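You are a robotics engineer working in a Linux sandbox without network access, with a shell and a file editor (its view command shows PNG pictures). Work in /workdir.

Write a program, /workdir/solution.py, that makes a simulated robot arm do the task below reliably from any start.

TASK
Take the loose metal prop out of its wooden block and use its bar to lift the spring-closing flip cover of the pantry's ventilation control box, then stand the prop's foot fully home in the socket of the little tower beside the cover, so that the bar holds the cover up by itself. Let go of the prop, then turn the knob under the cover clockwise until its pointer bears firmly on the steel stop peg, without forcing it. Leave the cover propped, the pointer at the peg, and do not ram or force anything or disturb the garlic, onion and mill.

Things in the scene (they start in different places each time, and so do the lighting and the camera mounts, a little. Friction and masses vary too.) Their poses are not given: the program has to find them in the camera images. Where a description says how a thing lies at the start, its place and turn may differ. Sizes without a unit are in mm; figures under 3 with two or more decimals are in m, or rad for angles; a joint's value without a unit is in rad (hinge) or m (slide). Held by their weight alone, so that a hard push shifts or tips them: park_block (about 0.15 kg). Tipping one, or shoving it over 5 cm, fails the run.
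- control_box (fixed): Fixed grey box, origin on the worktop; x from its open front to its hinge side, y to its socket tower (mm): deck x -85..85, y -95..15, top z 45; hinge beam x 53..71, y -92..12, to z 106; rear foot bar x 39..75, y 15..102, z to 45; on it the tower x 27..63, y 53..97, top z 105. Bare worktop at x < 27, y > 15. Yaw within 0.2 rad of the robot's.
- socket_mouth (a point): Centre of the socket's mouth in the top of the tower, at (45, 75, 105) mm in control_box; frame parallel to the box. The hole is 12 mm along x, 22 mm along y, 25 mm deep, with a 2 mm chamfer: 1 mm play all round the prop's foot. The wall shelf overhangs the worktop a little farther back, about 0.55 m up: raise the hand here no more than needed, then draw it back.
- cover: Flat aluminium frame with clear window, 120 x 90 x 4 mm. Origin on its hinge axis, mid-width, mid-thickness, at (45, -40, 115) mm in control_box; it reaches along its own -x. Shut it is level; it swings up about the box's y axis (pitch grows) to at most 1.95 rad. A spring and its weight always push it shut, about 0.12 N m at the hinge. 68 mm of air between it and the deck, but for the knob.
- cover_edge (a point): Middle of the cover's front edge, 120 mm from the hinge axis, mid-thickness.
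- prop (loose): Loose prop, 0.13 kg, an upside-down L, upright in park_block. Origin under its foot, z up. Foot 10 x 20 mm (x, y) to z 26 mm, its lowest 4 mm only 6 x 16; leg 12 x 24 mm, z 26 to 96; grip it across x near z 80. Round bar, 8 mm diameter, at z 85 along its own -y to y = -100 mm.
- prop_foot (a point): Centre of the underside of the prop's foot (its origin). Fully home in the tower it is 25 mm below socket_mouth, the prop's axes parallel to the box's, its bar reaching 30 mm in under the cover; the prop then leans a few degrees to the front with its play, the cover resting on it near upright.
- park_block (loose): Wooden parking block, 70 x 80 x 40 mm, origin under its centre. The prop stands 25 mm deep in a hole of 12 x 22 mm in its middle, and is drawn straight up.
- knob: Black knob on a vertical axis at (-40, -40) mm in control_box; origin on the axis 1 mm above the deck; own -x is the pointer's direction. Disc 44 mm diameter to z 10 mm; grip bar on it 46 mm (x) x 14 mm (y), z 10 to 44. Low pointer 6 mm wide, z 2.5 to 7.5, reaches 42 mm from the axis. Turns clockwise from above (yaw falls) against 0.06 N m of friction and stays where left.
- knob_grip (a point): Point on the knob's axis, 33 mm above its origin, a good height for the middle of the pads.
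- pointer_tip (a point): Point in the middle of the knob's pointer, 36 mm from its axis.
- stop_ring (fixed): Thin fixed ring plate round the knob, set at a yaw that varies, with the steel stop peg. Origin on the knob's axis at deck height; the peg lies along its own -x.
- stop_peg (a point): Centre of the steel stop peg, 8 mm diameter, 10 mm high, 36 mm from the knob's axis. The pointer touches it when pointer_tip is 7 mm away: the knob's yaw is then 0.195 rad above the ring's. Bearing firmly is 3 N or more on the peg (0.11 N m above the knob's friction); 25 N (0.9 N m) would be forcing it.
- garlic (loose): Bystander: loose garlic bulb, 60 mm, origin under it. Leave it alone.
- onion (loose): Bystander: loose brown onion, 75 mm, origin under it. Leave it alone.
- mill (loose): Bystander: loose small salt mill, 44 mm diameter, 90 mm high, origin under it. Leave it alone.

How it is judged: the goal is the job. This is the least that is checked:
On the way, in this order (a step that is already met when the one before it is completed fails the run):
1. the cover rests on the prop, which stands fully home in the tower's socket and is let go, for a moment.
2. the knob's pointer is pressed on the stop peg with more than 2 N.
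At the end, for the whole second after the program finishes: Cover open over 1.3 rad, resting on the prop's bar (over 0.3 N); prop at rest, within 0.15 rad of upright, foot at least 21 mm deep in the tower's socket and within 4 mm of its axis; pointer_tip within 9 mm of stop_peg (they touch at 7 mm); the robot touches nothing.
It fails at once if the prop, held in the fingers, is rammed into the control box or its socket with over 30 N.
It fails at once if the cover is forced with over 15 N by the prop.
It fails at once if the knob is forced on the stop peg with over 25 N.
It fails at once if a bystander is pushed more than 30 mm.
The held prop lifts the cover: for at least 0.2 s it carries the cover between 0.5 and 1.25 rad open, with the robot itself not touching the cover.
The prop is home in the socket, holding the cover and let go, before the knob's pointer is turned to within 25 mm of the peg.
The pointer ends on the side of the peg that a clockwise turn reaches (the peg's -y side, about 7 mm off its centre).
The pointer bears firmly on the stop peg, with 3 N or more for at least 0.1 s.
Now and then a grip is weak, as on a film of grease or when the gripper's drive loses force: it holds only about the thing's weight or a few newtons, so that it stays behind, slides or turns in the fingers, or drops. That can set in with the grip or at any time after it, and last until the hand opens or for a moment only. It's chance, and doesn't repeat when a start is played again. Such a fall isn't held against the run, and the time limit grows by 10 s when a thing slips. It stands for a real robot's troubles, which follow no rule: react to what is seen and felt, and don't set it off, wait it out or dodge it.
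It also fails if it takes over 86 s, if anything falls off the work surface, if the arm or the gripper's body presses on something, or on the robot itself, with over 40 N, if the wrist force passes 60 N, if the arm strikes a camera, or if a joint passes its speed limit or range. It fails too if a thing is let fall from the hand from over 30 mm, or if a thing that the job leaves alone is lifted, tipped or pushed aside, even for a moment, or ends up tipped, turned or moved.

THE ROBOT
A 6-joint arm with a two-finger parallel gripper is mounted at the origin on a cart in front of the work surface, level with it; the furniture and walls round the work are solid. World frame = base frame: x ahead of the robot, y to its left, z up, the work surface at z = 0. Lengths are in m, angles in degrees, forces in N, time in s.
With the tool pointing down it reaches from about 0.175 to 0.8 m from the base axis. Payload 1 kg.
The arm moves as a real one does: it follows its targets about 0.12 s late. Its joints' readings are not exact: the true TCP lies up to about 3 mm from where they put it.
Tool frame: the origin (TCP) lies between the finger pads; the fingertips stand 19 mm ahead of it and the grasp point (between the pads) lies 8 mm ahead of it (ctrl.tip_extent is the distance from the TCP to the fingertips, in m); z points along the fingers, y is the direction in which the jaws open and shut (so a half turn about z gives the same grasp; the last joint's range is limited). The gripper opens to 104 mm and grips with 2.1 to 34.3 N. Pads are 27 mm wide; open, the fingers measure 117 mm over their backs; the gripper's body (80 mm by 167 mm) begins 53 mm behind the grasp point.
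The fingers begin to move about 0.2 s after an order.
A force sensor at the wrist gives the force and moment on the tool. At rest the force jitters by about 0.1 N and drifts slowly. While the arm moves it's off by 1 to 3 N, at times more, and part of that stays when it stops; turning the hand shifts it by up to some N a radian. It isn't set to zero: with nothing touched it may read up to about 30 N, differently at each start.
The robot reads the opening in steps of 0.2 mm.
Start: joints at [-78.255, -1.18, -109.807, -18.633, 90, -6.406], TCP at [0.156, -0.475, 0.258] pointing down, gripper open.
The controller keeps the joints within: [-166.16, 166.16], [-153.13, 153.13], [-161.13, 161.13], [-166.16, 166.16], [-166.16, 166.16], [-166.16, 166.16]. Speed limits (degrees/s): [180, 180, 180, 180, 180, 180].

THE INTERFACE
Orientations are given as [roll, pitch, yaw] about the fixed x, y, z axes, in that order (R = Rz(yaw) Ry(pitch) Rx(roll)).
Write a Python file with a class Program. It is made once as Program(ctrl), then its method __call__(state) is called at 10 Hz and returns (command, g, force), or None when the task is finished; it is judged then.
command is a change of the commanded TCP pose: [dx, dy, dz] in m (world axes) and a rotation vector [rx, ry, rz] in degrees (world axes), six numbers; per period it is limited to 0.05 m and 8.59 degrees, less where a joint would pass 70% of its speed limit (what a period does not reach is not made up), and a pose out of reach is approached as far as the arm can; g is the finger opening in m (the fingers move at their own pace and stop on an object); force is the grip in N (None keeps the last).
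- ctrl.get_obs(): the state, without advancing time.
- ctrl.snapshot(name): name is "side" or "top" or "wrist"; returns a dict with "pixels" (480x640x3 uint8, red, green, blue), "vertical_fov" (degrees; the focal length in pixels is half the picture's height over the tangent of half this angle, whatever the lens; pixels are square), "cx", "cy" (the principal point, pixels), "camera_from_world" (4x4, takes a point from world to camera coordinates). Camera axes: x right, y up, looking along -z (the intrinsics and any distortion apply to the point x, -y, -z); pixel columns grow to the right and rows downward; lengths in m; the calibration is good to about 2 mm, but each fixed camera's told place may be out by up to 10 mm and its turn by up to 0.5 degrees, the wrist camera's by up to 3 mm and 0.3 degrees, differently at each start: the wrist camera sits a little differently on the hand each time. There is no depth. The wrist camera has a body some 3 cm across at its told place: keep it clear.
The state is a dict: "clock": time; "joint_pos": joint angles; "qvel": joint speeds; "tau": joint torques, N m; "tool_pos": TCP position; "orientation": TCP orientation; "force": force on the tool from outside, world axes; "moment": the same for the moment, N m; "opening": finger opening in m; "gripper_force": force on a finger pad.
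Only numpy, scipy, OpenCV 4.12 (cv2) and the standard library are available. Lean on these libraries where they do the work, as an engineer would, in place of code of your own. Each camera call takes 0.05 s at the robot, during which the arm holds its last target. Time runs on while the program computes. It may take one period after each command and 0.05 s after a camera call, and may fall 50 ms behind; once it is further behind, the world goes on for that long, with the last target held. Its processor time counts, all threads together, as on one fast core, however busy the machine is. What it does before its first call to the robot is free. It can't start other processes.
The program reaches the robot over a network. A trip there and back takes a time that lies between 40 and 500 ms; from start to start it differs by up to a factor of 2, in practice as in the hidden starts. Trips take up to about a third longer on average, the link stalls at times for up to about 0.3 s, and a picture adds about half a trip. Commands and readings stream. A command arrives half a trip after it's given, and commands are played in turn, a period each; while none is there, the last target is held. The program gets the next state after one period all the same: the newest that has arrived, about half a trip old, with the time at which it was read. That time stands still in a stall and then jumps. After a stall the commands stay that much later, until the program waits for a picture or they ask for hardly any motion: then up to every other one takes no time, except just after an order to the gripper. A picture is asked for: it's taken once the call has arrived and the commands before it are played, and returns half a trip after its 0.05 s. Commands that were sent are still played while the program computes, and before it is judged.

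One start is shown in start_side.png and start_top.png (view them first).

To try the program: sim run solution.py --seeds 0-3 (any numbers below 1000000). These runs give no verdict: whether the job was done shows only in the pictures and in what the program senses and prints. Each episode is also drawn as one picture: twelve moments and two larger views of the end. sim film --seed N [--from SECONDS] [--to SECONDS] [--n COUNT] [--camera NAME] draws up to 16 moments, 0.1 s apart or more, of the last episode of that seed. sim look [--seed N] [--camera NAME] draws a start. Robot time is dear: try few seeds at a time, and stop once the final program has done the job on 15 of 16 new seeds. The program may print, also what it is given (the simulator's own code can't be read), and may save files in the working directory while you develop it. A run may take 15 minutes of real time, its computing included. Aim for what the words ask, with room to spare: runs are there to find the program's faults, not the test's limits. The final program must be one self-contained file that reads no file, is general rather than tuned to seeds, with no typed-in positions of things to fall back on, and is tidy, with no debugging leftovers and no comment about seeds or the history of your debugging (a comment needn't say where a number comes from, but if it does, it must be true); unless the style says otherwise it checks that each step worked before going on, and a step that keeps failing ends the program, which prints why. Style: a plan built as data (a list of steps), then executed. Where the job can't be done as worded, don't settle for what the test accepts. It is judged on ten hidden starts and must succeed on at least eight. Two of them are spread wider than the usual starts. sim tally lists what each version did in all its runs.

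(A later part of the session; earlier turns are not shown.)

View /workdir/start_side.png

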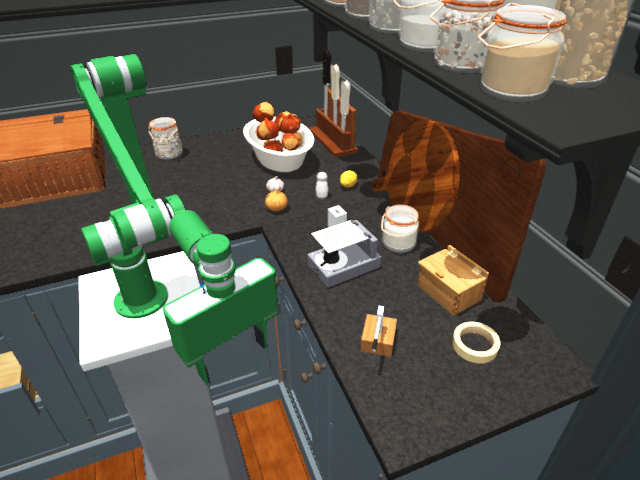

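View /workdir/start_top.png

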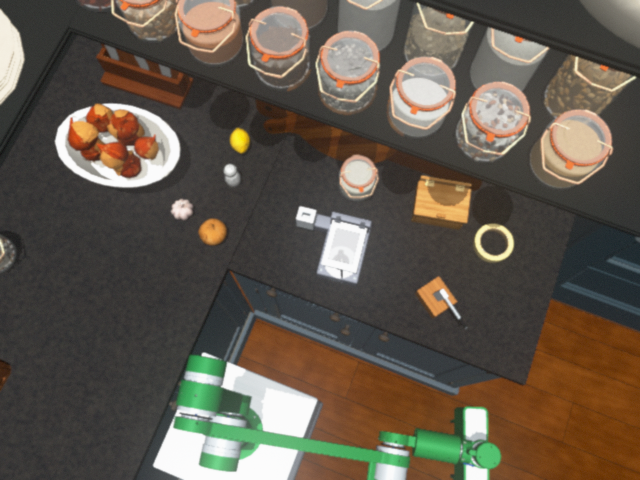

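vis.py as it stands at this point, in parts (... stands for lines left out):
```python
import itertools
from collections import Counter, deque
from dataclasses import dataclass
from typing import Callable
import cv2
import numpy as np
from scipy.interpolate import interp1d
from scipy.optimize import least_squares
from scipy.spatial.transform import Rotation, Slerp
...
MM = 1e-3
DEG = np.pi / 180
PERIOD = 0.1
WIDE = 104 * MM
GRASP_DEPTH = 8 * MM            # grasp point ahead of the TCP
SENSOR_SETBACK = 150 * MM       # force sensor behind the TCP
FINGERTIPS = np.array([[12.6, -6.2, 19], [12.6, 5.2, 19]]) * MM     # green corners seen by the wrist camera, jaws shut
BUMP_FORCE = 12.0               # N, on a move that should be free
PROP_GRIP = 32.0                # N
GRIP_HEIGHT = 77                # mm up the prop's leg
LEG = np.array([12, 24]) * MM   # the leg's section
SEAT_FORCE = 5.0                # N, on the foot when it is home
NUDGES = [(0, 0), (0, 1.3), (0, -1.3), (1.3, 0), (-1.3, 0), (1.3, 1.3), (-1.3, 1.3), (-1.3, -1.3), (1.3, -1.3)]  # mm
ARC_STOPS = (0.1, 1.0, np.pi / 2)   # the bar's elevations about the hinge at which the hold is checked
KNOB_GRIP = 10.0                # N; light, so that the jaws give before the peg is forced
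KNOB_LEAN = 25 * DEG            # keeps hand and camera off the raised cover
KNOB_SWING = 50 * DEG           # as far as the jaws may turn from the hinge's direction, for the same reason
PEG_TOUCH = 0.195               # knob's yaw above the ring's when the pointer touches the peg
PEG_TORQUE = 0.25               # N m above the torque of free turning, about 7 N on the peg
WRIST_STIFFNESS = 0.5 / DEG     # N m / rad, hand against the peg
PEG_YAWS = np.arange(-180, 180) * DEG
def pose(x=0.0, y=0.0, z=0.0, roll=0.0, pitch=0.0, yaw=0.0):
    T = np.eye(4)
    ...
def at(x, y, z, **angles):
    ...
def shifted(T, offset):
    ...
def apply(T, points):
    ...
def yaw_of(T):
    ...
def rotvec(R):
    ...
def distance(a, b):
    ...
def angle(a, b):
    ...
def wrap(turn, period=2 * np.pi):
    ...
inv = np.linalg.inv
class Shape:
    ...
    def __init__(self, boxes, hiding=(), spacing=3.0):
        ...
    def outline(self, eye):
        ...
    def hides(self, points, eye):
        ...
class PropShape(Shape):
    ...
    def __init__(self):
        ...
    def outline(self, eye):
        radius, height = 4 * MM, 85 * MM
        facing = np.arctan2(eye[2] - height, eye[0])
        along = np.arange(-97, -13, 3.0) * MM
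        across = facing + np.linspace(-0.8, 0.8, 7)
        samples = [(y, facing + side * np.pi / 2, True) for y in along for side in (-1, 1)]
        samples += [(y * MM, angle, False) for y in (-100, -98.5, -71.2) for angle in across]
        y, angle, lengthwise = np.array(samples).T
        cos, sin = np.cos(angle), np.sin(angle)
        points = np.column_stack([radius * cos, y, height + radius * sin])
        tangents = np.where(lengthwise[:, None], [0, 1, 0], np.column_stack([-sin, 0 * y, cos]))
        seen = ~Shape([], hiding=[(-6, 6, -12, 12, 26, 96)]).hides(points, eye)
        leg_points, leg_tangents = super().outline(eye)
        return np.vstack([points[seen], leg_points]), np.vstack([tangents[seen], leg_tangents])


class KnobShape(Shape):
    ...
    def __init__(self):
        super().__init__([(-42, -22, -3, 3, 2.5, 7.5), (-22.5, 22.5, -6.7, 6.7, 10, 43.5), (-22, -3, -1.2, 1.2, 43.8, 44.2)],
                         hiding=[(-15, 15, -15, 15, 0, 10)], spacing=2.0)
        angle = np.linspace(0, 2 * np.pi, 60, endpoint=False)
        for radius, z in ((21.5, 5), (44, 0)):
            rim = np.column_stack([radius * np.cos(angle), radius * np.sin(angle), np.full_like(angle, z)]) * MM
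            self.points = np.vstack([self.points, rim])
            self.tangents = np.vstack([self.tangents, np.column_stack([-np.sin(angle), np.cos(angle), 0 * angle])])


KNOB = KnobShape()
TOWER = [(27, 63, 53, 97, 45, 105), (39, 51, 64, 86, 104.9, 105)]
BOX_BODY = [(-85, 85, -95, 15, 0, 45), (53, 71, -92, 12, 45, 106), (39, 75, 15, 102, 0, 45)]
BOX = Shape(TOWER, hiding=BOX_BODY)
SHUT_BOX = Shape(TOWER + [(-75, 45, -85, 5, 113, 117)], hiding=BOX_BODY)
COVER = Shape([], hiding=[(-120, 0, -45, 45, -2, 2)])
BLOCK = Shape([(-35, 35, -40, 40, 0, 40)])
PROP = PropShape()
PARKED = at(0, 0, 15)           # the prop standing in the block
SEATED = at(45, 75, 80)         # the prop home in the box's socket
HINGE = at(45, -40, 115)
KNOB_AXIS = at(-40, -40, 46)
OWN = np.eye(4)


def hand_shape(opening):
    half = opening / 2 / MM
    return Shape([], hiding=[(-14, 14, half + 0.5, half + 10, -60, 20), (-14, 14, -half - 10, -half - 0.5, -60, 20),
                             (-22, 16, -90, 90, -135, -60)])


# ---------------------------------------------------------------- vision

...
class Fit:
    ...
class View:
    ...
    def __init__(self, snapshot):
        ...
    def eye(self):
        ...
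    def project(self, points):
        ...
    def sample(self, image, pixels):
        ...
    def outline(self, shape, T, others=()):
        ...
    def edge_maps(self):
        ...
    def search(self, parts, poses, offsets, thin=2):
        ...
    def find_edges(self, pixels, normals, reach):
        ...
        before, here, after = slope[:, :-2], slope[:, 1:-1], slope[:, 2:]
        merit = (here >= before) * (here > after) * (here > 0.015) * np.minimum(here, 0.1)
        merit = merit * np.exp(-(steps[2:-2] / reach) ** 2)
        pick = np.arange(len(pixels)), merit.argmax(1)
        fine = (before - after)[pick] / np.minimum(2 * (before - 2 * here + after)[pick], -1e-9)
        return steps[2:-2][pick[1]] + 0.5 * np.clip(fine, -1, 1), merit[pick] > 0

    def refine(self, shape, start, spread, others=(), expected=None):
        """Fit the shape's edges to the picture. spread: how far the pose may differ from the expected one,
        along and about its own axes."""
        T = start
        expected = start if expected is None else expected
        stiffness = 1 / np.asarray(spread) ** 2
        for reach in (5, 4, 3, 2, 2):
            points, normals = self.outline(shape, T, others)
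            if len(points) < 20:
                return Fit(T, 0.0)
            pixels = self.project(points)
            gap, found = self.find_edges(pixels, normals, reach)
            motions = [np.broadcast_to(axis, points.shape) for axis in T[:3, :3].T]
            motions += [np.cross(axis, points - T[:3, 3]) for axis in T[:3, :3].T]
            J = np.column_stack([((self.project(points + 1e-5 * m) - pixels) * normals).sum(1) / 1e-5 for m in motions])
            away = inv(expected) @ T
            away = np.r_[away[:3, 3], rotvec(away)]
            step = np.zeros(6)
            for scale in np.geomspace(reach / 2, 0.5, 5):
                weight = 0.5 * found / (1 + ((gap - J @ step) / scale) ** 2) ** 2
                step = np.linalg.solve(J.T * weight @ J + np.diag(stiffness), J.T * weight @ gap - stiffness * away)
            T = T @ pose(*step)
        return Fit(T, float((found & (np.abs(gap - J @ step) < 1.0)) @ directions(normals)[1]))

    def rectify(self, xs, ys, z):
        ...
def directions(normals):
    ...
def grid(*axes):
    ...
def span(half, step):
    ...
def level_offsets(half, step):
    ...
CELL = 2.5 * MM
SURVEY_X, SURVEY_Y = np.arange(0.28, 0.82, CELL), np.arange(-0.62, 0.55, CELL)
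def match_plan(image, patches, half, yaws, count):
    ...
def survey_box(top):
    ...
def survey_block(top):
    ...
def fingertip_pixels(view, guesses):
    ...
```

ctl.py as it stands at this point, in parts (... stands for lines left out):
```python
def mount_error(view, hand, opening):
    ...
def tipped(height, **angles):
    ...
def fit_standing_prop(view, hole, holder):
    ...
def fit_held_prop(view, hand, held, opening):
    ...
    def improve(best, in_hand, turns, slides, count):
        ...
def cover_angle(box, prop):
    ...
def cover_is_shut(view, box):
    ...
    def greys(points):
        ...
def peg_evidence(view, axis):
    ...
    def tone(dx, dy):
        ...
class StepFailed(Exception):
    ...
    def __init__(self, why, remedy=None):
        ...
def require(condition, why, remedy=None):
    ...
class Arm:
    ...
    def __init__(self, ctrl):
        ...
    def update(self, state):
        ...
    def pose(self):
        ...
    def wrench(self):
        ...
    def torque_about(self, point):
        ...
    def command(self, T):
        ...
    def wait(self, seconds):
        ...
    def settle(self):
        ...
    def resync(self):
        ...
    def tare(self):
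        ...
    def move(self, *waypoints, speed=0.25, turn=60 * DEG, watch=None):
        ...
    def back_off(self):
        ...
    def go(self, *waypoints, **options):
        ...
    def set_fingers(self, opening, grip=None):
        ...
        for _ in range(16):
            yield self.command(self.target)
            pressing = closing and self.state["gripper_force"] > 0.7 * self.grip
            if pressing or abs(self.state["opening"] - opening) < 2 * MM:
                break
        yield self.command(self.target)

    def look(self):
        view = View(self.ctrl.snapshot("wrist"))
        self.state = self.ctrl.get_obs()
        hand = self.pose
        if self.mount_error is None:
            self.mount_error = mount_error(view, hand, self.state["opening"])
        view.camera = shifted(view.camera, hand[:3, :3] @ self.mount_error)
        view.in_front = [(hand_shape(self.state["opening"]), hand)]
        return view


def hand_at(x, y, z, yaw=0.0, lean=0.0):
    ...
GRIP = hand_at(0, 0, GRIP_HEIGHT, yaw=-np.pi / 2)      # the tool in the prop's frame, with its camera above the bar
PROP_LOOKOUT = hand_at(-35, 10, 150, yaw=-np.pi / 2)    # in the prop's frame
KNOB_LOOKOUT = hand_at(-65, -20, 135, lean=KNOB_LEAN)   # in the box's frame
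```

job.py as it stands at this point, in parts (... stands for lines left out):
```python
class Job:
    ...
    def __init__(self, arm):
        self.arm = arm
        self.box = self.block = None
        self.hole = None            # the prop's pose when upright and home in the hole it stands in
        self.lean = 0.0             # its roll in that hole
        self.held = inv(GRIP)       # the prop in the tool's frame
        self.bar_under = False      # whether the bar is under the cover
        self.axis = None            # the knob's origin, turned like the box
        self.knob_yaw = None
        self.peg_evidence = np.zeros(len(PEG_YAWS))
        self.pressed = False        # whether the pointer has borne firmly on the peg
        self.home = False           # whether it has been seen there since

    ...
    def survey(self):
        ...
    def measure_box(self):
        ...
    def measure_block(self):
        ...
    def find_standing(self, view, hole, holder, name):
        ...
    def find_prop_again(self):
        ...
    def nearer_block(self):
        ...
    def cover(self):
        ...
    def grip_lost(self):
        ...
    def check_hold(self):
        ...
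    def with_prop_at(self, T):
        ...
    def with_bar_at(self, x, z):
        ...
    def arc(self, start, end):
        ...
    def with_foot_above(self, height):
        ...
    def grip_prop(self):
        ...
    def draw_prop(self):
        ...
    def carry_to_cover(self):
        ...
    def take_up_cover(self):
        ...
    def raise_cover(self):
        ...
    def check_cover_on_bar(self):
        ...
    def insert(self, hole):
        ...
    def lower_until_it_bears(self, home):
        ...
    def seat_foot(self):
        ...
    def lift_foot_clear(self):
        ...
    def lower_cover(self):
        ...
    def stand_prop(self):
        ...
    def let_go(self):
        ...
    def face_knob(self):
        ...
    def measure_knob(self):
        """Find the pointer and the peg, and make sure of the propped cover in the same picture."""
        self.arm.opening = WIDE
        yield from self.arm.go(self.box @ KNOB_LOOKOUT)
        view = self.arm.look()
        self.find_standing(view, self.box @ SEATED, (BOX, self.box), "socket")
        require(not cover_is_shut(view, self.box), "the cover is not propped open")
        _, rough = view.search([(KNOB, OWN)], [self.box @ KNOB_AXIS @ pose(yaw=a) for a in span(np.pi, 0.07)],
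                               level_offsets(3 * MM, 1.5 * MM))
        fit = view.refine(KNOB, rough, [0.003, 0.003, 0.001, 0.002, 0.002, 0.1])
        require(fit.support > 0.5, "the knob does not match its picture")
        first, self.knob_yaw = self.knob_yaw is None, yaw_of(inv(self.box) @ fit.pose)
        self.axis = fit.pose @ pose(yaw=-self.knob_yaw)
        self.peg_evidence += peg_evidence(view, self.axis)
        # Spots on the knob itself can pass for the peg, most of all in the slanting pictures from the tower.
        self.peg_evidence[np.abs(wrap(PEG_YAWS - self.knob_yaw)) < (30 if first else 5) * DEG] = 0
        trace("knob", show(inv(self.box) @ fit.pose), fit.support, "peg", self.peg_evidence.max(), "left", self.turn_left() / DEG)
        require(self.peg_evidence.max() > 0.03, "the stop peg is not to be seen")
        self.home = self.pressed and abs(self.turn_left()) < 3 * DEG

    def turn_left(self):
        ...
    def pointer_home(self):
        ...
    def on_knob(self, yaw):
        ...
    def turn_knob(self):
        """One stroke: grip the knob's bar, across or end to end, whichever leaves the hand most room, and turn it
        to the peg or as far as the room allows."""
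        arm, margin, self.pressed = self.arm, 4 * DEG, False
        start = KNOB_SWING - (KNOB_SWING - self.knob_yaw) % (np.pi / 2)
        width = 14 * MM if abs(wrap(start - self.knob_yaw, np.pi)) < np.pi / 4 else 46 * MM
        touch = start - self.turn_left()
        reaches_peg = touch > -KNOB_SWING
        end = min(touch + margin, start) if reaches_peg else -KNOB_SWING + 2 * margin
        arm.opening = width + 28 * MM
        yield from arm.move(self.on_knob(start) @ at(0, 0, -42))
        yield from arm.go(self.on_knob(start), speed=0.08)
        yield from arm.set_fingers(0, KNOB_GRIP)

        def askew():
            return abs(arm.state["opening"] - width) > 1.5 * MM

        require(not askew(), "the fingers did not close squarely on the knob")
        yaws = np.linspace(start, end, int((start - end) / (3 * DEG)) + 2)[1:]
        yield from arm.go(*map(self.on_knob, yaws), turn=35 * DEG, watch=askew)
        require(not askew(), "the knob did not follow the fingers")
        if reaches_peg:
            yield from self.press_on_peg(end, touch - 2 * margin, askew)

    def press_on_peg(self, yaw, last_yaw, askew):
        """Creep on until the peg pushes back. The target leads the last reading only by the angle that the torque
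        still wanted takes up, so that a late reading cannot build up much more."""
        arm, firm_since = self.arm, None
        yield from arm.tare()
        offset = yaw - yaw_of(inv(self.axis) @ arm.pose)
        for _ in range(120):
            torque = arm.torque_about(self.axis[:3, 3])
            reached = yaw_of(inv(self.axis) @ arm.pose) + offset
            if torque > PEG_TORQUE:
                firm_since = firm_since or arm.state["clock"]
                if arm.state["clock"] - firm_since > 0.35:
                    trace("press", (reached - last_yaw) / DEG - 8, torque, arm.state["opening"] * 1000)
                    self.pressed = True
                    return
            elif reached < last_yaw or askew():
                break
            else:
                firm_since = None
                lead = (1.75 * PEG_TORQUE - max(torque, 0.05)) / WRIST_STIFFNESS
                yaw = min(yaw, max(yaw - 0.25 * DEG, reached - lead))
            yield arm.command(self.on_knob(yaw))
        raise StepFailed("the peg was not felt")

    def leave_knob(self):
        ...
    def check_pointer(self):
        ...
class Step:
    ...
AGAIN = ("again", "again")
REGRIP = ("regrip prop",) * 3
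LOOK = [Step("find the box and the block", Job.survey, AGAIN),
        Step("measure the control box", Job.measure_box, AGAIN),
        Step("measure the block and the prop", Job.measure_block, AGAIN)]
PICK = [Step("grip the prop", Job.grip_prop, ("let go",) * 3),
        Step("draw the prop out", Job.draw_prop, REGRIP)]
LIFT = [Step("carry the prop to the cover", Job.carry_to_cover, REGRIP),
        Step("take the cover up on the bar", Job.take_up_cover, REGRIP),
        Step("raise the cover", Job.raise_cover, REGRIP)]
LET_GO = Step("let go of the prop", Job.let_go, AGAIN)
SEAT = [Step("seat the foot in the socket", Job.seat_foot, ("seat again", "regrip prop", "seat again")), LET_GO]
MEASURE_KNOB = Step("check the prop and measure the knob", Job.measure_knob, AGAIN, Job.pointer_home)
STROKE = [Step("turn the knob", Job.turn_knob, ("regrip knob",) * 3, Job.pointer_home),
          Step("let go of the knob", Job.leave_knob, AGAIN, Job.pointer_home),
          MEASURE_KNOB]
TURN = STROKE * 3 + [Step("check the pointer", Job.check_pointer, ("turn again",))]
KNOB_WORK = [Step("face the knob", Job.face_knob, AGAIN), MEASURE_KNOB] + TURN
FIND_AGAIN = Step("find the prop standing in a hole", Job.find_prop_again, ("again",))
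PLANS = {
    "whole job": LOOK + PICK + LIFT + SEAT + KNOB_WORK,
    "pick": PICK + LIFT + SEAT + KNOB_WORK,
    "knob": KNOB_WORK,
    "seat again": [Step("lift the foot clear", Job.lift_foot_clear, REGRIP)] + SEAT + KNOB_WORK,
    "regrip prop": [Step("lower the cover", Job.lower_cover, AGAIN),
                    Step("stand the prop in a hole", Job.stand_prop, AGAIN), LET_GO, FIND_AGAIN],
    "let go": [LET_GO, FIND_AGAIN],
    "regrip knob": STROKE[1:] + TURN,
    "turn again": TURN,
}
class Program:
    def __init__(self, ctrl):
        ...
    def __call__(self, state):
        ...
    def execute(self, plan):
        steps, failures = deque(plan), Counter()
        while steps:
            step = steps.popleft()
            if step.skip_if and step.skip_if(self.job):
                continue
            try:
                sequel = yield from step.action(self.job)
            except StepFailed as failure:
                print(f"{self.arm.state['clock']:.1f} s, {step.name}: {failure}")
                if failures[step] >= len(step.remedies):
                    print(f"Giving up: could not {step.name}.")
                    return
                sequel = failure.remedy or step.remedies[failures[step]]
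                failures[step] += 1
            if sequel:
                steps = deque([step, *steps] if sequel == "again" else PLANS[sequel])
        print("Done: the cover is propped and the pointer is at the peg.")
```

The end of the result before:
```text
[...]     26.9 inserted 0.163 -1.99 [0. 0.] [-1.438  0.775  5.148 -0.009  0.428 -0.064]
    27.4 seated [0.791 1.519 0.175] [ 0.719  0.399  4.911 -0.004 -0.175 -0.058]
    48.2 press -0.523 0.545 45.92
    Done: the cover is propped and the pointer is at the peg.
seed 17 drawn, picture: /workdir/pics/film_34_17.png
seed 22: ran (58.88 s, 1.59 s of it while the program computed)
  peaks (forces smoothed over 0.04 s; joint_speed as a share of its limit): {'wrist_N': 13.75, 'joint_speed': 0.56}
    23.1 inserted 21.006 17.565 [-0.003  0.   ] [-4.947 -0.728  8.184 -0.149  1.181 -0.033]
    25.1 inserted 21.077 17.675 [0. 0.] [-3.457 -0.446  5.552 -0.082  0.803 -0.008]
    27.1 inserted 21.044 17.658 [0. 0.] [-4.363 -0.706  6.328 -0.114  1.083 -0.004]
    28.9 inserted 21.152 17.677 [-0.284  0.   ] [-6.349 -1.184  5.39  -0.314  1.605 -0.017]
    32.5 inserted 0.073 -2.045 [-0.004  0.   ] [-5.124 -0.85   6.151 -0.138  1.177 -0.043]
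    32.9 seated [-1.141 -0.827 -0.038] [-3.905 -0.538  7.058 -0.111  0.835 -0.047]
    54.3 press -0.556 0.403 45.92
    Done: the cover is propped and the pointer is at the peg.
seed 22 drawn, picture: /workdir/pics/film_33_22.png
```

```bash
cd /workdir; python3 - <<'E'
import re
s=open('vis.py').read()+open('ctl.py').read()+open('job.py').read()
s='\n'.join(l for l in s.split('\n') if not l.strip().startswith('trace('))
s='''"""Prop the control box's cover open with the loose prop, then turn the knob to its stop peg.

The top camera finds things roughly; the wrist camera measures them by fitting their known edges. The job is a list
of steps (see PLANS). Each step checks its own result, and names the plans to fall back on when it fails.
"""
'''+s
s=s.replace("""        facing = np.arctan2(eye[2] - height, eye[0])
""","""        facing = np.arctan2(eye[2] - height, eye[0])
""")
s=s.replace('''(y * MM, angle, False) for y in (-100, -98.5, -71.2) for angle in across]
        y, angle, lengthwise = np.array(samples).T
        cos, sin = np.cos(angle), np.sin(angle)''','''(y * MM, a, False) for y in (-100, -98.5, -71.2) for a in across]    # the tip and the sleeve's ends
        y, around, lengthwise = np.array(samples).T
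        cos, sin = np.cos(around), np.sin(around)''')
s=s.replace('''        angle = np.linspace(0, 2 * np.pi, 60, endpoint=False)
''','''        around = np.linspace(0, 2 * np.pi, 60, endpoint=False)
        cos, sin = np.cos(around), np.sin(around)
''').replace("[radius * np.cos(angle), radius * np.sin(angle), np.full_like(angle, z)]","[radius * cos, radius * sin, np.full_like(cos, z)]").replace("[-np.sin(angle), np.cos(angle), 0 * angle]","[-sin, cos, 0 * cos]")
s=s.replace('''    def refine(self, shape, start, spread, others=(), expected=None):
        """Fit the shape's edges to the picture. spread: how far the pose may differ from the expected one,
        along and about its own axes."""
        T = start
        expected = start if expected is None else expected
''','''    def refine(self, shape, start, spread, others=()):
        """Fit the shape's edges to the picture. spread: how far the pose may differ from the start, along and
        about its own axes."""
        T = start
''').replace("away = inv(expected) @ T","away = inv(start) @ T")
s=s.replace("def hand_shape(opening):\n",'def hand_shape(opening):\n    """The fingers and the gripper\'s body, as far as they block the wrist camera\'s view."""\n')
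s=s.replace('''    def look(self):
''','''    def look(self):
        """A wrist picture, corrected for the camera's true place on the hand."""
''')
s=s.replace('''        self.pressed = False        # whether the pointer has borne firmly on the peg
''','''        self.pressed = 0.0          # the torque with which the pointer has borne on the peg
''').replace("self.arm, 4 * DEG, False","self.arm, 4 * DEG, 0.0").replace("self.pressed = True","self.pressed = torque").replace("self.home = self.pressed and","self.home = self.pressed > PEG_TORQUE and")
s=s.replace('''print("Done: the cover is propped and the pointer is at the peg.")''','''print(f"Done: the cover is propped and the pointer is at the peg, pressed with {self.job.pressed:.2f} N m.")''')
open('solution.py','w').write(s)
E
cat solution.py; awk 'length>120{print FILENAME": "FNR": "length}' solution.py; python3 -m pyflakes solution.py
```

```text
"""Prop the control box's cover open with the loose prop, then turn the knob to its stop peg.

The top camera finds things roughly; the wrist camera measures them by fitting their known edges. The job is a list
of steps (see PLANS). Each step checks its own result, and names the plans to fall back on when it fails.
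"""
import itertools
from collections import Counter, deque
from dataclasses import dataclass
from typing import Callable

import cv2
import numpy as np
from scipy.interpolate import interp1d
from scipy.optimize import least_squares
from scipy.spatial.transform import Rotation, Slerp

cv2.setNumThreads(1)
MM = 1e-3
DEG = np.pi / 180
PERIOD = 0.1

WIDE = 104 * MM
GRASP_DEPTH = 8 * MM            # grasp point ahead of the TCP
SENSOR_SETBACK = 150 * MM       # force sensor behind the TCP
FINGERTIPS = np.array([[12.6, -6.2, 19], [12.6, 5.2, 19]]) * MM     # green corners seen by the wrist camera, jaws shut
BUMP_FORCE = 12.0               # N, on a move that should be free
PROP_GRIP = 32.0                # N
GRIP_HEIGHT = 77                # mm up the prop's leg
LEG = np.array([12, 24]) * MM   # the leg's section
SEAT_FORCE = 5.0                # N, on the foot when it is home
NUDGES = [(0, 0), (0, 1.3), (0, -1.3), (1.3, 0), (-1.3, 0), (1.3, 1.3), (-1.3, 1.3), (-1.3, -1.3), (1.3, -1.3)]  # mm
ARC_STOPS = (0.1, 1.0, np.pi / 2)   # the bar's elevations about the hinge at which the hold is checked

KNOB_GRIP = 10.0                # N; light, so that the jaws give before the peg is forced
KNOB_LEAN = 25 * DEG            # keeps hand and camera off the raised cover
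KNOB_SWING = 50 * DEG           # as far as the jaws may turn from the hinge's direction, for the same reason
PEG_TOUCH = 0.195               # knob's yaw above the ring's when the pointer touches the peg
PEG_TORQUE = 0.25               # N m above the torque of free turning, about 7 N on the peg
WRIST_STIFFNESS = 0.5 / DEG     # N m / rad, hand against the peg
PEG_YAWS = np.arange(-180, 180) * DEG


# ---------------------------------------------------------------- poses

def pose(x=0.0, y=0.0, z=0.0, roll=0.0, pitch=0.0, yaw=0.0):
    T = np.eye(4)
    T[:3, :3] = Rotation.from_euler("xyz", [roll, pitch, yaw]).as_matrix()
    T[:3, 3] = x, y, z
    return T


def at(x, y, z, **angles):
    """A pose with its place in mm."""
    return pose(x * MM, y * MM, z * MM, **angles)


def shifted(T, offset):
    """T moved by an offset in world axes."""
    moved = T.copy()
    moved[:3, 3] += offset
    return moved


def apply(T, points):
    return np.asarray(points) @ T[:3, :3].T + T[:3, 3]


def yaw_of(T):
    return np.arctan2(T[1, 0], T[0, 0])


def rotvec(R):
    return Rotation.from_matrix(R[:3, :3]).as_rotvec()


def distance(a, b):
    return np.linalg.norm(a[:3, 3] - b[:3, 3])


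def angle(a, b):
    return np.linalg.norm(rotvec(a[:3, :3].T @ b[:3, :3]))


def wrap(turn, period=2 * np.pi):
    return (turn + period / 2) % period - period / 2


inv = np.linalg.inv


# ---------------------------------------------------------------- shapes

class Shape:
    """Boxes (x0, x1, y0, y1, z0, z1 in mm) whose edges are looked for, and boxes that only hide."""

    def __init__(self, boxes, hiding=(), spacing=3.0):
        self.solids = np.array([*boxes, *hiding], float).reshape(-1, 3, 2) * MM
        points, tangents = [np.zeros((0, 3))], [np.zeros((0, 3))]
        for box, axis in itertools.product(self.solids[:len(boxes)], range(3)):
            low, high = box[axis]
            count = int((high - low) / (spacing * MM))
            others = [k for k in range(3) if k != axis]
            for corner in itertools.product(*box[others]):
                edge = np.zeros((count, 3))
                edge[:, axis] = np.linspace(low, high, count + 2)[1:-1]
                edge[:, others] = corner
                points.append(edge)
                tangents.append(np.tile(np.eye(3)[axis], (count, 1)))
        self.points, self.tangents = np.vstack(points), np.vstack(tangents)

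    def outline(self, eye):
        """Edge points and their tangents as seen from eye, all in the shape's frame."""
        seen = ~self.hides(self.points, eye)
        return self.points[seen], self.tangents[seen]

    def hides(self, points, eye):
        inner = self.solids + np.array([0.1, -0.1]) * MM
        rays = eye - points + 1e-12
        cuts = (inner[None] - points[:, None, :, None]) / rays[:, None, :, None]
        enter, leave = cuts.min(3).max(2), cuts.max(3).min(2)
        return ((enter < leave) & (leave > 0) & (enter < 1)).any(1)


class PropShape(Shape):
    """The prop: leg and foot, plus the round bar with the dark sleeve on its end."""

    def __init__(self):
        super().__init__([(-5.8, 5.8, -11.8, 11.8, 26.2, 95.8), (-5, 5, -10, 10, 4, 26), (-3, 3, -8, 8, 0, 4)],
                         hiding=[(-3.3, 3.3, -100, -12, 81.7, 88.3)], spacing=2.0)

    def outline(self, eye):
        radius, height = 4 * MM, 85 * MM
        facing = np.arctan2(eye[2] - height, eye[0])
        along = np.arange(-97, -13, 3.0) * MM
        across = facing + np.linspace(-0.8, 0.8, 7)
        samples = [(y, facing + side * np.pi / 2, True) for y in along for side in (-1, 1)]
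        samples += [(y * MM, a, False) for y in (-100, -98.5, -71.2) for a in across]    # the tip and the sleeve's ends
        y, around, lengthwise = np.array(samples).T
        cos, sin = np.cos(around), np.sin(around)
        points = np.column_stack([radius * cos, y, height + radius * sin])
        tangents = np.where(lengthwise[:, None], [0, 1, 0], np.column_stack([-sin, 0 * y, cos]))
        seen = ~Shape([], hiding=[(-6, 6, -12, 12, 26, 96)]).hides(points, eye)
        leg_points, leg_tangents = super().outline(eye)
        return np.vstack([points[seen], leg_points]), np.vstack([tangents[seen], leg_tangents])


class KnobShape(Shape):
    """The knob's pointer, grip bar and white stripe, with the rims of its disc and of the ring plate under it."""

    def __init__(self):
        super().__init__([(-42, -22, -3, 3, 2.5, 7.5), (-22.5, 22.5, -6.7, 6.7, 10, 43.5), (-22, -3, -1.2, 1.2, 43.8, 44.2)],
                         hiding=[(-15, 15, -15, 15, 0, 10)], spacing=2.0)
        around = np.linspace(0, 2 * np.pi, 60, endpoint=False)
        cos, sin = np.cos(around), np.sin(around)
        for radius, z in ((21.5, 5), (44, 0)):
            rim = np.column_stack([radius * cos, radius * sin, np.full_like(cos, z)]) * MM
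            self.points = np.vstack([self.points, rim])
            self.tangents = np.vstack([self.tangents, np.column_stack([-sin, cos, 0 * cos])])


KNOB = KnobShape()
TOWER = [(27, 63, 53, 97, 45, 105), (39, 51, 64, 86, 104.9, 105)]
BOX_BODY = [(-85, 85, -95, 15, 0, 45), (53, 71, -92, 12, 45, 106), (39, 75, 15, 102, 0, 45)]
BOX = Shape(TOWER, hiding=BOX_BODY)
SHUT_BOX = Shape(TOWER + [(-75, 45, -85, 5, 113, 117)], hiding=BOX_BODY)
COVER = Shape([], hiding=[(-120, 0, -45, 45, -2, 2)])
BLOCK = Shape([(-35, 35, -40, 40, 0, 40)])
PROP = PropShape()
PARKED = at(0, 0, 15)           # the prop standing in the block
SEATED = at(45, 75, 80)         # the prop home in the box's socket
HINGE = at(45, -40, 115)
KNOB_AXIS = at(-40, -40, 46)
OWN = np.eye(4)


def hand_shape(opening):
    """The fingers and the gripper's body, as far as they block the wrist camera's view."""
    half = opening / 2 / MM
    return Shape([], hiding=[(-14, 14, half + 0.5, half + 10, -60, 20), (-14, 14, -half - 10, -half - 0.5, -60, 20),
                             (-22, 16, -90, 90, -135, -60)])


# ---------------------------------------------------------------- vision

@dataclass
class Fit:
    pose: np.ndarray
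    support: float      # share of the expected edge points that were found where the pose puts them


class View:
    """One picture with its calibration. Camera axes here: x right, y down, z ahead."""

    def __init__(self, snapshot):
        self.rgb = snapshot["pixels"]
        self.size = np.array(self.rgb.shape[1::-1])
        self.focal = self.size[1] / 2 / np.tan(snapshot["vertical_fov"] * DEG / 2)
        self.centre = np.array([snapshot["cx"], snapshot["cy"]])
        self.camera = inv(snapshot["camera_from_world"]) @ np.diag([1.0, -1.0, -1.0, 1.0])
        self.tone = cv2.GaussianBlur(np.sqrt(self.rgb.astype(np.float32) / 255), (0, 0), 0.7)
        self.in_front = []      # (shape, pose) of what hides things in every use of this view
        self._edge_maps = None

    @property
    def eye(self):
        return self.camera[:3, 3]

    def project(self, points):
        local = (np.asarray(points) - self.eye) @ self.camera[:3, :3]
        return self.centre + self.focal * local[..., :2] / np.maximum(local[..., 2:], 1e-3)

    def sample(self, image, pixels):
        pixels = pixels.astype(np.float32)
        return cv2.remap(image, pixels[..., 0], pixels[..., 1], cv2.INTER_LINEAR, borderMode=cv2.BORDER_REPLICATE)

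    def outline(self, shape, T, others=()):
        """World points of the shape's visible edges at pose T, and their normals in the picture."""
        points, tangents = shape.outline(apply(inv(T), self.eye))
        points, tangents = apply(T, points), tangents @ T[:3, :3].T
        pixels = self.project(points)
        direction = self.project(points + tangents * MM) - pixels
        length = np.linalg.norm(direction, axis=1)
        seen = (pixels > 4).all(1) & (pixels < self.size - 5).all(1)
        # Thin out foreshortened edges, so that every edge counts by its length in the picture.
        stretch = length * np.linalg.norm(points - self.eye, axis=1) / (self.focal * MM)
        seen &= np.diff(np.floor(np.cumsum(np.minimum(1.3 * stretch, 1))), prepend=0) > 0
        for other, T_other in [*self.in_front, *others]:
            back = inv(T_other)
            seen &= ~other.hides(apply(back, points), apply(back, self.eye))
        return points[seen], direction[seen][:, ::-1] * [1, -1] / length[seen, None]

    def edge_maps(self):
        """Edge strength across each of eight directions, saturated and slightly spread."""
        if self._edge_maps is None:
            gx, gy = (cv2.Sobel(self.tone, cv2.CV_32F, dx, 1 - dx, scale=1 / 8) for dx in (1, 0))
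            strength = [cv2.transform(np.abs(cv2.addWeighted(gx, np.cos(a), gy, np.sin(a), 0)), np.full((1, 3), 1 / 3))
                        for a in np.arange(8) * np.pi / 8]
            self._edge_maps = np.stack([
                cv2.GaussianBlur(np.clip((strength[k] - strength[k - 4]) / 0.03, 0, 1), (0, 0), 1.2) for k in range(8)])
        return self._edge_maps

    def search(self, parts, poses, offsets, thin=2):
        """Best of the poses, each tried at all world offsets. parts: (shape, pose in the group's frame)."""
        maps, best = self.edge_maps(), (-1.0, None)
        for T in poses:
            placed = [(shape, T @ local) for shape, local in parts]
            outlines = [self.outline(*part, [p for p in placed if p is not part]) for part in placed]
            points, normals = (np.vstack(column)[::thin] for column in zip(*outlines))
            direction, weight = directions(normals)
            pixels = np.clip(np.round(self.project(points + offsets[:, None])), 0, self.size - 1).astype(int)
            scores = maps[direction, pixels[..., 1], pixels[..., 0]] @ weight * len(points) / (len(points) + 20)
            if scores.max() > best[0]:
                best = scores.max(), shifted(T, offsets[scores.argmax()])
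        return best

    def find_edges(self, pixels, normals, reach):
        """Distance along each normal to the most likely edge, and whether there is one."""
        steps = np.arange(-reach - 1, reach + 1.1, 0.5)
        lines = pixels[:, None] + steps[None, :, None] * normals[:, None]
        along = normals[:, None, ::-1] * [1, -1]
        profile = sum(self.sample(self.tone, lines + k * along) for k in (-1, 0, 1)) / 3
        slope = np.linalg.norm(profile[:, 2:] - profile[:, :-2], axis=2)
        before, here, after = slope[:, :-2], slope[:, 1:-1], slope[:, 2:]
        merit = (here >= before) * (here > after) * (here > 0.015) * np.minimum(here, 0.1)
        merit = merit * np.exp(-(steps[2:-2] / reach) ** 2)
        pick = np.arange(len(pixels)), merit.argmax(1)
        fine = (before - after)[pick] / np.minimum(2 * (before - 2 * here + after)[pick], -1e-9)
        return steps[2:-2][pick[1]] + 0.5 * np.clip(fine, -1, 1), merit[pick] > 0

    def refine(self, shape, start, spread, others=()):
        """Fit the shape's edges to the picture. spread: how far the pose may differ from the start, along and
        about its own axes."""
        T = start
        stiffness = 1 / np.asarray(spread) ** 2
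        for reach in (5, 4, 3, 2, 2):
            points, normals = self.outline(shape, T, others)
            if len(points) < 20:
                return Fit(T, 0.0)
            pixels = self.project(points)
            gap, found = self.find_edges(pixels, normals, reach)
            motions = [np.broadcast_to(axis, points.shape) for axis in T[:3, :3].T]
            motions += [np.cross(axis, points - T[:3, 3]) for axis in T[:3, :3].T]
            J = np.column_stack([((self.project(points + 1e-5 * m) - pixels) * normals).sum(1) / 1e-5 for m in motions])
            away = inv(start) @ T
            away = np.r_[away[:3, 3], rotvec(away)]
            step = np.zeros(6)
            for scale in np.geomspace(reach / 2, 0.5, 5):
                weight = 0.5 * found / (1 + ((gap - J @ step) / scale) ** 2) ** 2
                step = np.linalg.solve(J.T * weight @ J + np.diag(stiffness), J.T * weight @ gap - stiffness * away)
            T = T @ pose(*step)
        return Fit(T, float((found & (np.abs(gap - J @ step) < 1.0)) @ directions(normals)[1]))

    def rectify(self, xs, ys, z):
        """The picture laid on the level plane at height z; rows follow xs and columns ys."""
        x, y = np.meshgrid(xs, ys, indexing="ij")
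        return self.sample(self.rgb, self.project(np.dstack([x, y, np.full_like(x, z)]))).astype(np.float32)


def directions(normals):
    """Which of eight directions each normal has, and weights that keep rare directions from being outvoted."""
    direction = np.round(np.arctan2(normals[:, 1], normals[:, 0]) / (np.pi / 8)).astype(int) % 8
    weight = 1 / np.sqrt(((normals @ normals.T) ** 8).sum(1) + 5)
    return direction, weight / max(weight.sum(), 1e-9)


def grid(*axes):
    return np.array(list(itertools.product(*axes)), float)


def span(half, step):
    return np.arange(-round(half / step), round(half / step) + 1) * step


def level_offsets(half, step):
    return grid(span(half, step), span(half, step), [0])


CELL = 2.5 * MM
SURVEY_X, SURVEY_Y = np.arange(0.28, 0.82, CELL), np.arange(-0.62, 0.55, CELL)


def match_plan(image, patches, half, yaws, count):
    """The best few places (x, y, yaw) where a rectified picture looks like patches (x0, x1, y0, y1 in mm, value)."""
    x, y = np.meshgrid(span(half, CELL) / MM, span(half, CELL) / MM, indexing="ij")
    scores = []
    for yaw in yaws:
< truncated lines 327-690 >
... inv(arm.pose) @ fit.pose
        foot = (inv(self.box @ SEATED) @ fit.pose)[:3, 3]
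        if np.hypot(*foot[:2]) < 15 * MM and foot[2] > 25 * MM:
            tower = view.refine(BOX, self.box, [2 * MM, 2 * MM, 0.3 * MM, 5e-4, 5e-4, 2e-3], [(PROP, fit.pose)])
            if tower.support > 0.6:
                self.box = tower.pose
        if self.cover > 0.8 and foot[2] > 25 * MM:
            self.peg_evidence += peg_evidence(view, self.box @ KNOB_AXIS)
        slid = distance(before @ at(0, 0, GRIP_HEIGHT), fit.pose @ at(0, 0, GRIP_HEIGHT))
        return slid < 4 * MM and angle(before, fit.pose) < 4 * DEG and arm.state["gripper_force"] > PROP_GRIP / 2

    def with_prop_at(self, T):
        return T @ inv(self.held)

    def with_bar_at(self, x, z):
        """The tool pose that holds the prop upright in line with the socket, its bar at (x, z) mm in the box."""
        return self.with_prop_at(self.box @ at(x, 75, z - 85))

    def arc(self, start, end):
        """Tool poses that take the bar round the hinge, from one elevation to another."""
        elevations = np.linspace(start, end, int(abs(end - start) / 0.1) + 2)
        radii = np.interp(elevations, [0, np.pi / 2], [100, 90])
        return [self.with_bar_at(45 - r * np.cos(a), 115 + r * np.sin(a)) for a, r in zip(elevations, radii)]

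    def with_foot_above(self, height):
        """The present tool pose, raised if need be until the prop's foot is at this height (mm)."""
        foot = (self.arm.target @ self.held)[2, 3] - self.box[2, 3]
        return shifted(self.arm.target, [0, 0, max(height * MM - foot, 0)])

    def grip_prop(self):
        grip = self.hole @ tipped(13, roll=self.lean) @ GRIP
        self.arm.opening = 45 * MM
        yield from self.arm.go(shifted(grip, [0, 0, 0.04]), grip, speed=0.1)
        yield from self.arm.set_fingers(0, PROP_GRIP)
        self.held = inv(GRIP)
        require(abs(self.arm.state["opening"] - LEG[0]) < 2 * MM, "the fingers did not close on the prop's leg")
        require(self.arm.state["gripper_force"] > PROP_GRIP / 2, "the grip is weak")

    def draw_prop(self):
        upright = self.with_prop_at(self.hole)
        yield from self.arm.go(shifted(upright, [0, 0, MM]), shifted(upright, [0, 0, 0.035]), speed=0.035, turn=15 * DEG)
        require(self.check_hold(), "the prop slipped in the fingers")

    def carry_to_cover(self):
        yield from self.arm.go(self.with_foot_above(135), self.with_bar_at(-60, 220), self.with_bar_at(-93, 195),
                               self.with_bar_at(-93, 125), speed=0.2, watch=self.grip_lost)
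        require(self.check_hold(), "the prop slipped in the fingers")

    def take_up_cover(self):
        self.bar_under = True
        yield from self.arm.go(self.with_bar_at(-93, 99), self.with_bar_at(-55, 99), *self.arc(0, ARC_STOPS[0]),
                               speed=0.07, watch=self.grip_lost)
        require(self.check_hold(), "the prop slipped under the cover's load")

    def raise_cover(self):
        for start, end in zip(ARC_STOPS, ARC_STOPS[1:]):
            yield from self.arm.go(*self.arc(start, end), speed=0.07, watch=self.grip_lost)
            self.check_cover_on_bar()

    def check_cover_on_bar(self):
        """A slip that leaves the cover on the bar is made up for by the next move."""
        self.check_hold()
        require(self.bar_under, "the cover is not up on the bar")

    def insert(self, hole):
        """Stand the foot in a hole. If it catches on the rim, lift it off and try again a little aside."""
        arm, height = self.arm, 30 * MM
        for nudge in NUDGES:
            home = self.with_prop_at(hole @ at(*nudge, 0))
            yield from arm.go(shifted(home, [0, 0, height]), speed=0.04)
            yield from arm.tare()
            reached = yield from self.lower_until_it_bears(home)
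            if reached < 15 * MM or self.grip_lost():
                break
            height = min(reached + 2.5 * MM, 30 * MM)
            yield from arm.move(shifted(home, [0, 0, height]))
        yield from arm.settle()
        self.check_hold()
        off = (inv(hole) @ arm.pose @ self.held)[:3, 3]
        require(off[2] < 3 * MM and np.hypot(*off[:2]) < 5 * MM, "the foot is not home in the hole")

    def lower_until_it_bears(self, home):
        """Lower the tool towards home, giving way to side forces; returns the height left. The target leads the
        last reading by a few mm at most, so that a late reading cannot build up a large force."""
        arm, aside = self.arm, np.zeros(2)
        height = arm.target[2, 3] - home[2, 3]
        for _ in range(90):
            reached = arm.pose[2, 3] - home[2, 3]
            if arm.wrench[2] > SEAT_FORCE or reached < -4 * MM or self.grip_lost():
                break
            side_force = arm.wrench[:2] - np.clip(arm.wrench[:2], -2, 2)
            aside = np.clip(aside + side_force * 0.06 * MM, -4 * MM, 4 * MM)
            lead = 2.2 * MM if reached < 3 * MM else 3.5 * MM
            height = min(height, max(height - 1.5 * MM, reached - lead))
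            yield arm.command(shifted(home, [*aside, height]))
        yield arm.command(shifted(home, [*aside, reached + 0.3 * MM]))
        return reached

    def seat_foot(self):
        yield from self.insert(self.box @ SEATED)
        require(self.bar_under, "the cover is not up on the bar", "let go")

    def lift_foot_clear(self):
        yield from self.arm.go(self.with_foot_above(120), speed=0.04)
        self.check_cover_on_bar()

    def lower_cover(self):
        """Take the cover down on the bar, if it is on it, and draw the bar out to the front."""
        if self.bar_under:
            if self.cover > ARC_STOPS[1]:
                yield from self.arm.move(self.with_foot_above(120), speed=0.04)
            yield from self.arm.move(*self.arc(min(self.cover, np.pi / 2), -0.15), self.with_bar_at(-95, 100), speed=0.1)
            self.bar_under = False

    def stand_prop(self):
        """Stand the prop in the nearer hole for a fresh grip. If it has turned far in the fingers, the hand has
        room to lean only at the tower."""
        at_block = self.nearer_block() and angle(self.held, inv(GRIP)) < 15 * DEG
        hole = self.block @ PARKED if at_block else self.box @ SEATED
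        raised = self.arm.target if at_block else self.with_foot_above(135)
        above = self.with_prop_at(hole @ at(0, 0, 35 if at_block else 55))
        yield from self.arm.go(raised, above, speed=0.15, turn=40 * DEG, watch=self.grip_lost)
        self.check_hold()
        yield from self.insert(hole)

    def let_go(self):
        for opening in np.arange(14, 32, 3) * MM:
            self.arm.opening = opening
            yield from self.arm.wait(PERIOD)
        yield from self.arm.set_fingers(55 * MM)
        yield from self.arm.move(self.arm.target @ at(0, 0, -50), speed=0.12)

    # ---- the knob

    def face_knob(self):
        self.arm.opening = WIDE
        yield from self.arm.move(self.box @ hand_at(-50, 60, 210, yaw=-80 * DEG),
                                 self.box @ hand_at(-80, 0, 195, yaw=-15 * DEG, lean=15 * DEG), self.box @ KNOB_LOOKOUT)

    def measure_knob(self):
        """Find the pointer and the peg, and make sure of the propped cover in the same picture."""
        self.arm.opening = WIDE
        yield from self.arm.go(self.box @ KNOB_LOOKOUT)
        view = self.arm.look()
        self.find_standing(view, self.box @ SEATED, (BOX, self.box), "socket")
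        require(not cover_is_shut(view, self.box), "the cover is not propped open")
        _, rough = view.search([(KNOB, OWN)], [self.box @ KNOB_AXIS @ pose(yaw=a) for a in span(np.pi, 0.07)],
                               level_offsets(3 * MM, 1.5 * MM))
        fit = view.refine(KNOB, rough, [0.003, 0.003, 0.001, 0.002, 0.002, 0.1])
        require(fit.support > 0.5, "the knob does not match its picture")
        first, self.knob_yaw = self.knob_yaw is None, yaw_of(inv(self.box) @ fit.pose)
        self.axis = fit.pose @ pose(yaw=-self.knob_yaw)
        self.peg_evidence += peg_evidence(view, self.axis)
        # Spots on the knob itself can pass for the peg, most of all in the slanting pictures from the tower.
        self.peg_evidence[np.abs(wrap(PEG_YAWS - self.knob_yaw)) < (30 if first else 5) * DEG] = 0
        require(self.peg_evidence.max() > 0.03, "the stop peg is not to be seen")
        self.home = self.pressed > PEG_TORQUE and abs(self.turn_left()) < 3 * DEG

    def turn_left(self):
        """The clockwise turn that brings the pointer to the peg."""
        peg = PEG_YAWS[self.peg_evidence.argmax()]
        return (self.knob_yaw - peg) % (2 * np.pi) - PEG_TOUCH

    def pointer_home(self):
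        return self.home

    def on_knob(self, yaw):
        return self.axis @ hand_at(0, 0, 33, yaw, KNOB_LEAN)

    def turn_knob(self):
        """One stroke: grip the knob's bar, across or end to end, whichever leaves the hand most room, and turn it
        to the peg or as far as the room allows."""
        arm, margin, self.pressed = self.arm, 4 * DEG, 0.0
        start = KNOB_SWING - (KNOB_SWING - self.knob_yaw) % (np.pi / 2)
        width = 14 * MM if abs(wrap(start - self.knob_yaw, np.pi)) < np.pi / 4 else 46 * MM
        touch = start - self.turn_left()
        reaches_peg = touch > -KNOB_SWING
        end = min(touch + margin, start) if reaches_peg else -KNOB_SWING + 2 * margin
        arm.opening = width + 28 * MM
        yield from arm.move(self.on_knob(start) @ at(0, 0, -42))
        yield from arm.go(self.on_knob(start), speed=0.08)
        yield from arm.set_fingers(0, KNOB_GRIP)

        def askew():
            return abs(arm.state["opening"] - width) > 1.5 * MM

        require(not askew(), "the fingers did not close squarely on the knob")
        yaws = np.linspace(start, end, int((start - end) / (3 * DEG)) + 2)[1:]
        yield from arm.go(*map(self.on_knob, yaws), turn=35 * DEG, watch=askew)
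        require(not askew(), "the knob did not follow the fingers")
        if reaches_peg:
            yield from self.press_on_peg(end, touch - 2 * margin, askew)

    def press_on_peg(self, yaw, last_yaw, askew):
        """Creep on until the peg pushes back. The target leads the last reading only by the angle that the torque
        still wanted takes up, so that a late reading cannot build up much more."""
        arm, firm_since = self.arm, None
        yield from arm.tare()
        offset = yaw - yaw_of(inv(self.axis) @ arm.pose)
        for _ in range(120):
            torque = arm.torque_about(self.axis[:3, 3])
            reached = yaw_of(inv(self.axis) @ arm.pose) + offset
            if torque > PEG_TORQUE:
                firm_since = firm_since or arm.state["clock"]
                if arm.state["clock"] - firm_since > 0.35:
                    self.pressed = torque
                    return
            elif reached < last_yaw or askew():
                break
            else:
                firm_since = None
                lead = (1.75 * PEG_TORQUE - max(torque, 0.05)) / WRIST_STIFFNESS
                yaw = min(yaw, max(yaw - 0.25 * DEG, reached - lead))
            yield arm.command(self.on_knob(yaw))
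        raise StepFailed("the peg was not felt")

    def leave_knob(self):
        yield from self.arm.set_fingers(min(self.arm.state["opening"] + 28 * MM, WIDE))
        yield from self.arm.move(self.arm.target @ at(0, 0, -42), speed=0.12)

    def check_pointer(self):
        yield from self.arm.wait(PERIOD)
        require(self.pointer_home(), "the pointer does not bear on the peg")


# ---------------------------------------------------------------- the plan

@dataclass(frozen=True)
class Step:
    name: str
    action: Callable            # a generator method of Job; it may return the name of the plan to go on with
    remedies: tuple = ()        # the plan to follow after its first, second, ... failure; the next one ends the run
    skip_if: Callable = None


AGAIN = ("again", "again")
REGRIP = ("regrip prop",) * 3

LOOK = [Step("find the box and the block", Job.survey, AGAIN),
        Step("measure the control box", Job.measure_box, AGAIN),
        Step("measure the block and the prop", Job.measure_block, AGAIN)]
PICK = [Step("grip the prop", Job.grip_prop, ("let go",) * 3),
        Step("draw the prop out", Job.draw_prop, REGRIP)]
LIFT = [Step("carry the prop to the cover", Job.carry_to_cover, REGRIP),
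        Step("take the cover up on the bar", Job.take_up_cover, REGRIP),
        Step("raise the cover", Job.raise_cover, REGRIP)]
LET_GO = Step("let go of the prop", Job.let_go, AGAIN)
SEAT = [Step("seat the foot in the socket", Job.seat_foot, ("seat again", "regrip prop", "seat again")), LET_GO]
MEASURE_KNOB = Step("check the prop and measure the knob", Job.measure_knob, AGAIN, Job.pointer_home)
STROKE = [Step("turn the knob", Job.turn_knob, ("regrip knob",) * 3, Job.pointer_home),
          Step("let go of the knob", Job.leave_knob, AGAIN, Job.pointer_home),
          MEASURE_KNOB]
TURN = STROKE * 3 + [Step("check the pointer", Job.check_pointer, ("turn again",))]
KNOB_WORK = [Step("face the knob", Job.face_knob, AGAIN), MEASURE_KNOB] + TURN
FIND_AGAIN = Step("find the prop standing in a hole", Job.find_prop_again, ("again",))

PLANS = {
    "whole job": LOOK + PICK + LIFT + SEAT + KNOB_WORK,
    "pick": PICK + LIFT + SEAT + KNOB_WORK,
    "knob": KNOB_WORK,
    "seat again": [Step("lift the foot clear", Job.lift_foot_clear, REGRIP)] + SEAT + KNOB_WORK,
    "regrip prop": [Step("lower the cover", Job.lower_cover, AGAIN),
                    Step("stand the prop in a hole", Job.stand_prop, AGAIN), LET_GO, FIND_AGAIN],
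    "let go": [LET_GO, FIND_AGAIN],
    "regrip knob": STROKE[1:] + TURN,
    "turn again": TURN,
}


class Program:
    def __init__(self, ctrl):
        self.arm = Arm(ctrl)
        self.job = Job(self.arm)
        self.commands = self.execute(PLANS["whole job"])

    def __call__(self, state):
        self.arm.update(state)
        return next(self.commands, None)

    def execute(self, plan):
        steps, failures = deque(plan), Counter()
        while steps:
            step = steps.popleft()
            if step.skip_if and step.skip_if(self.job):
                continue
            try:
                sequel = yield from step.action(self.job)
            except StepFailed as failure:
                print(f"{self.arm.state['clock']:.1f} s, {step.name}: {failure}")
                if failures[step] >= len(step.remedies):
                    print(f"Giving up: could not {step.name}.")
                    return
                sequel = failure.remedy or step.remedies[failures[step]]
                failures[step] += 1
            if sequel:
                steps = deque([step, *steps] if sequel == "again" else PLANS[sequel])
        print(f"Done: the cover is propped and the pointer is at the peg, pressed with {self.job.pressed:.2f} N m.")
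solution.py: 151: 125
solution.py: 730: 121
solution.py: 801: 121
```

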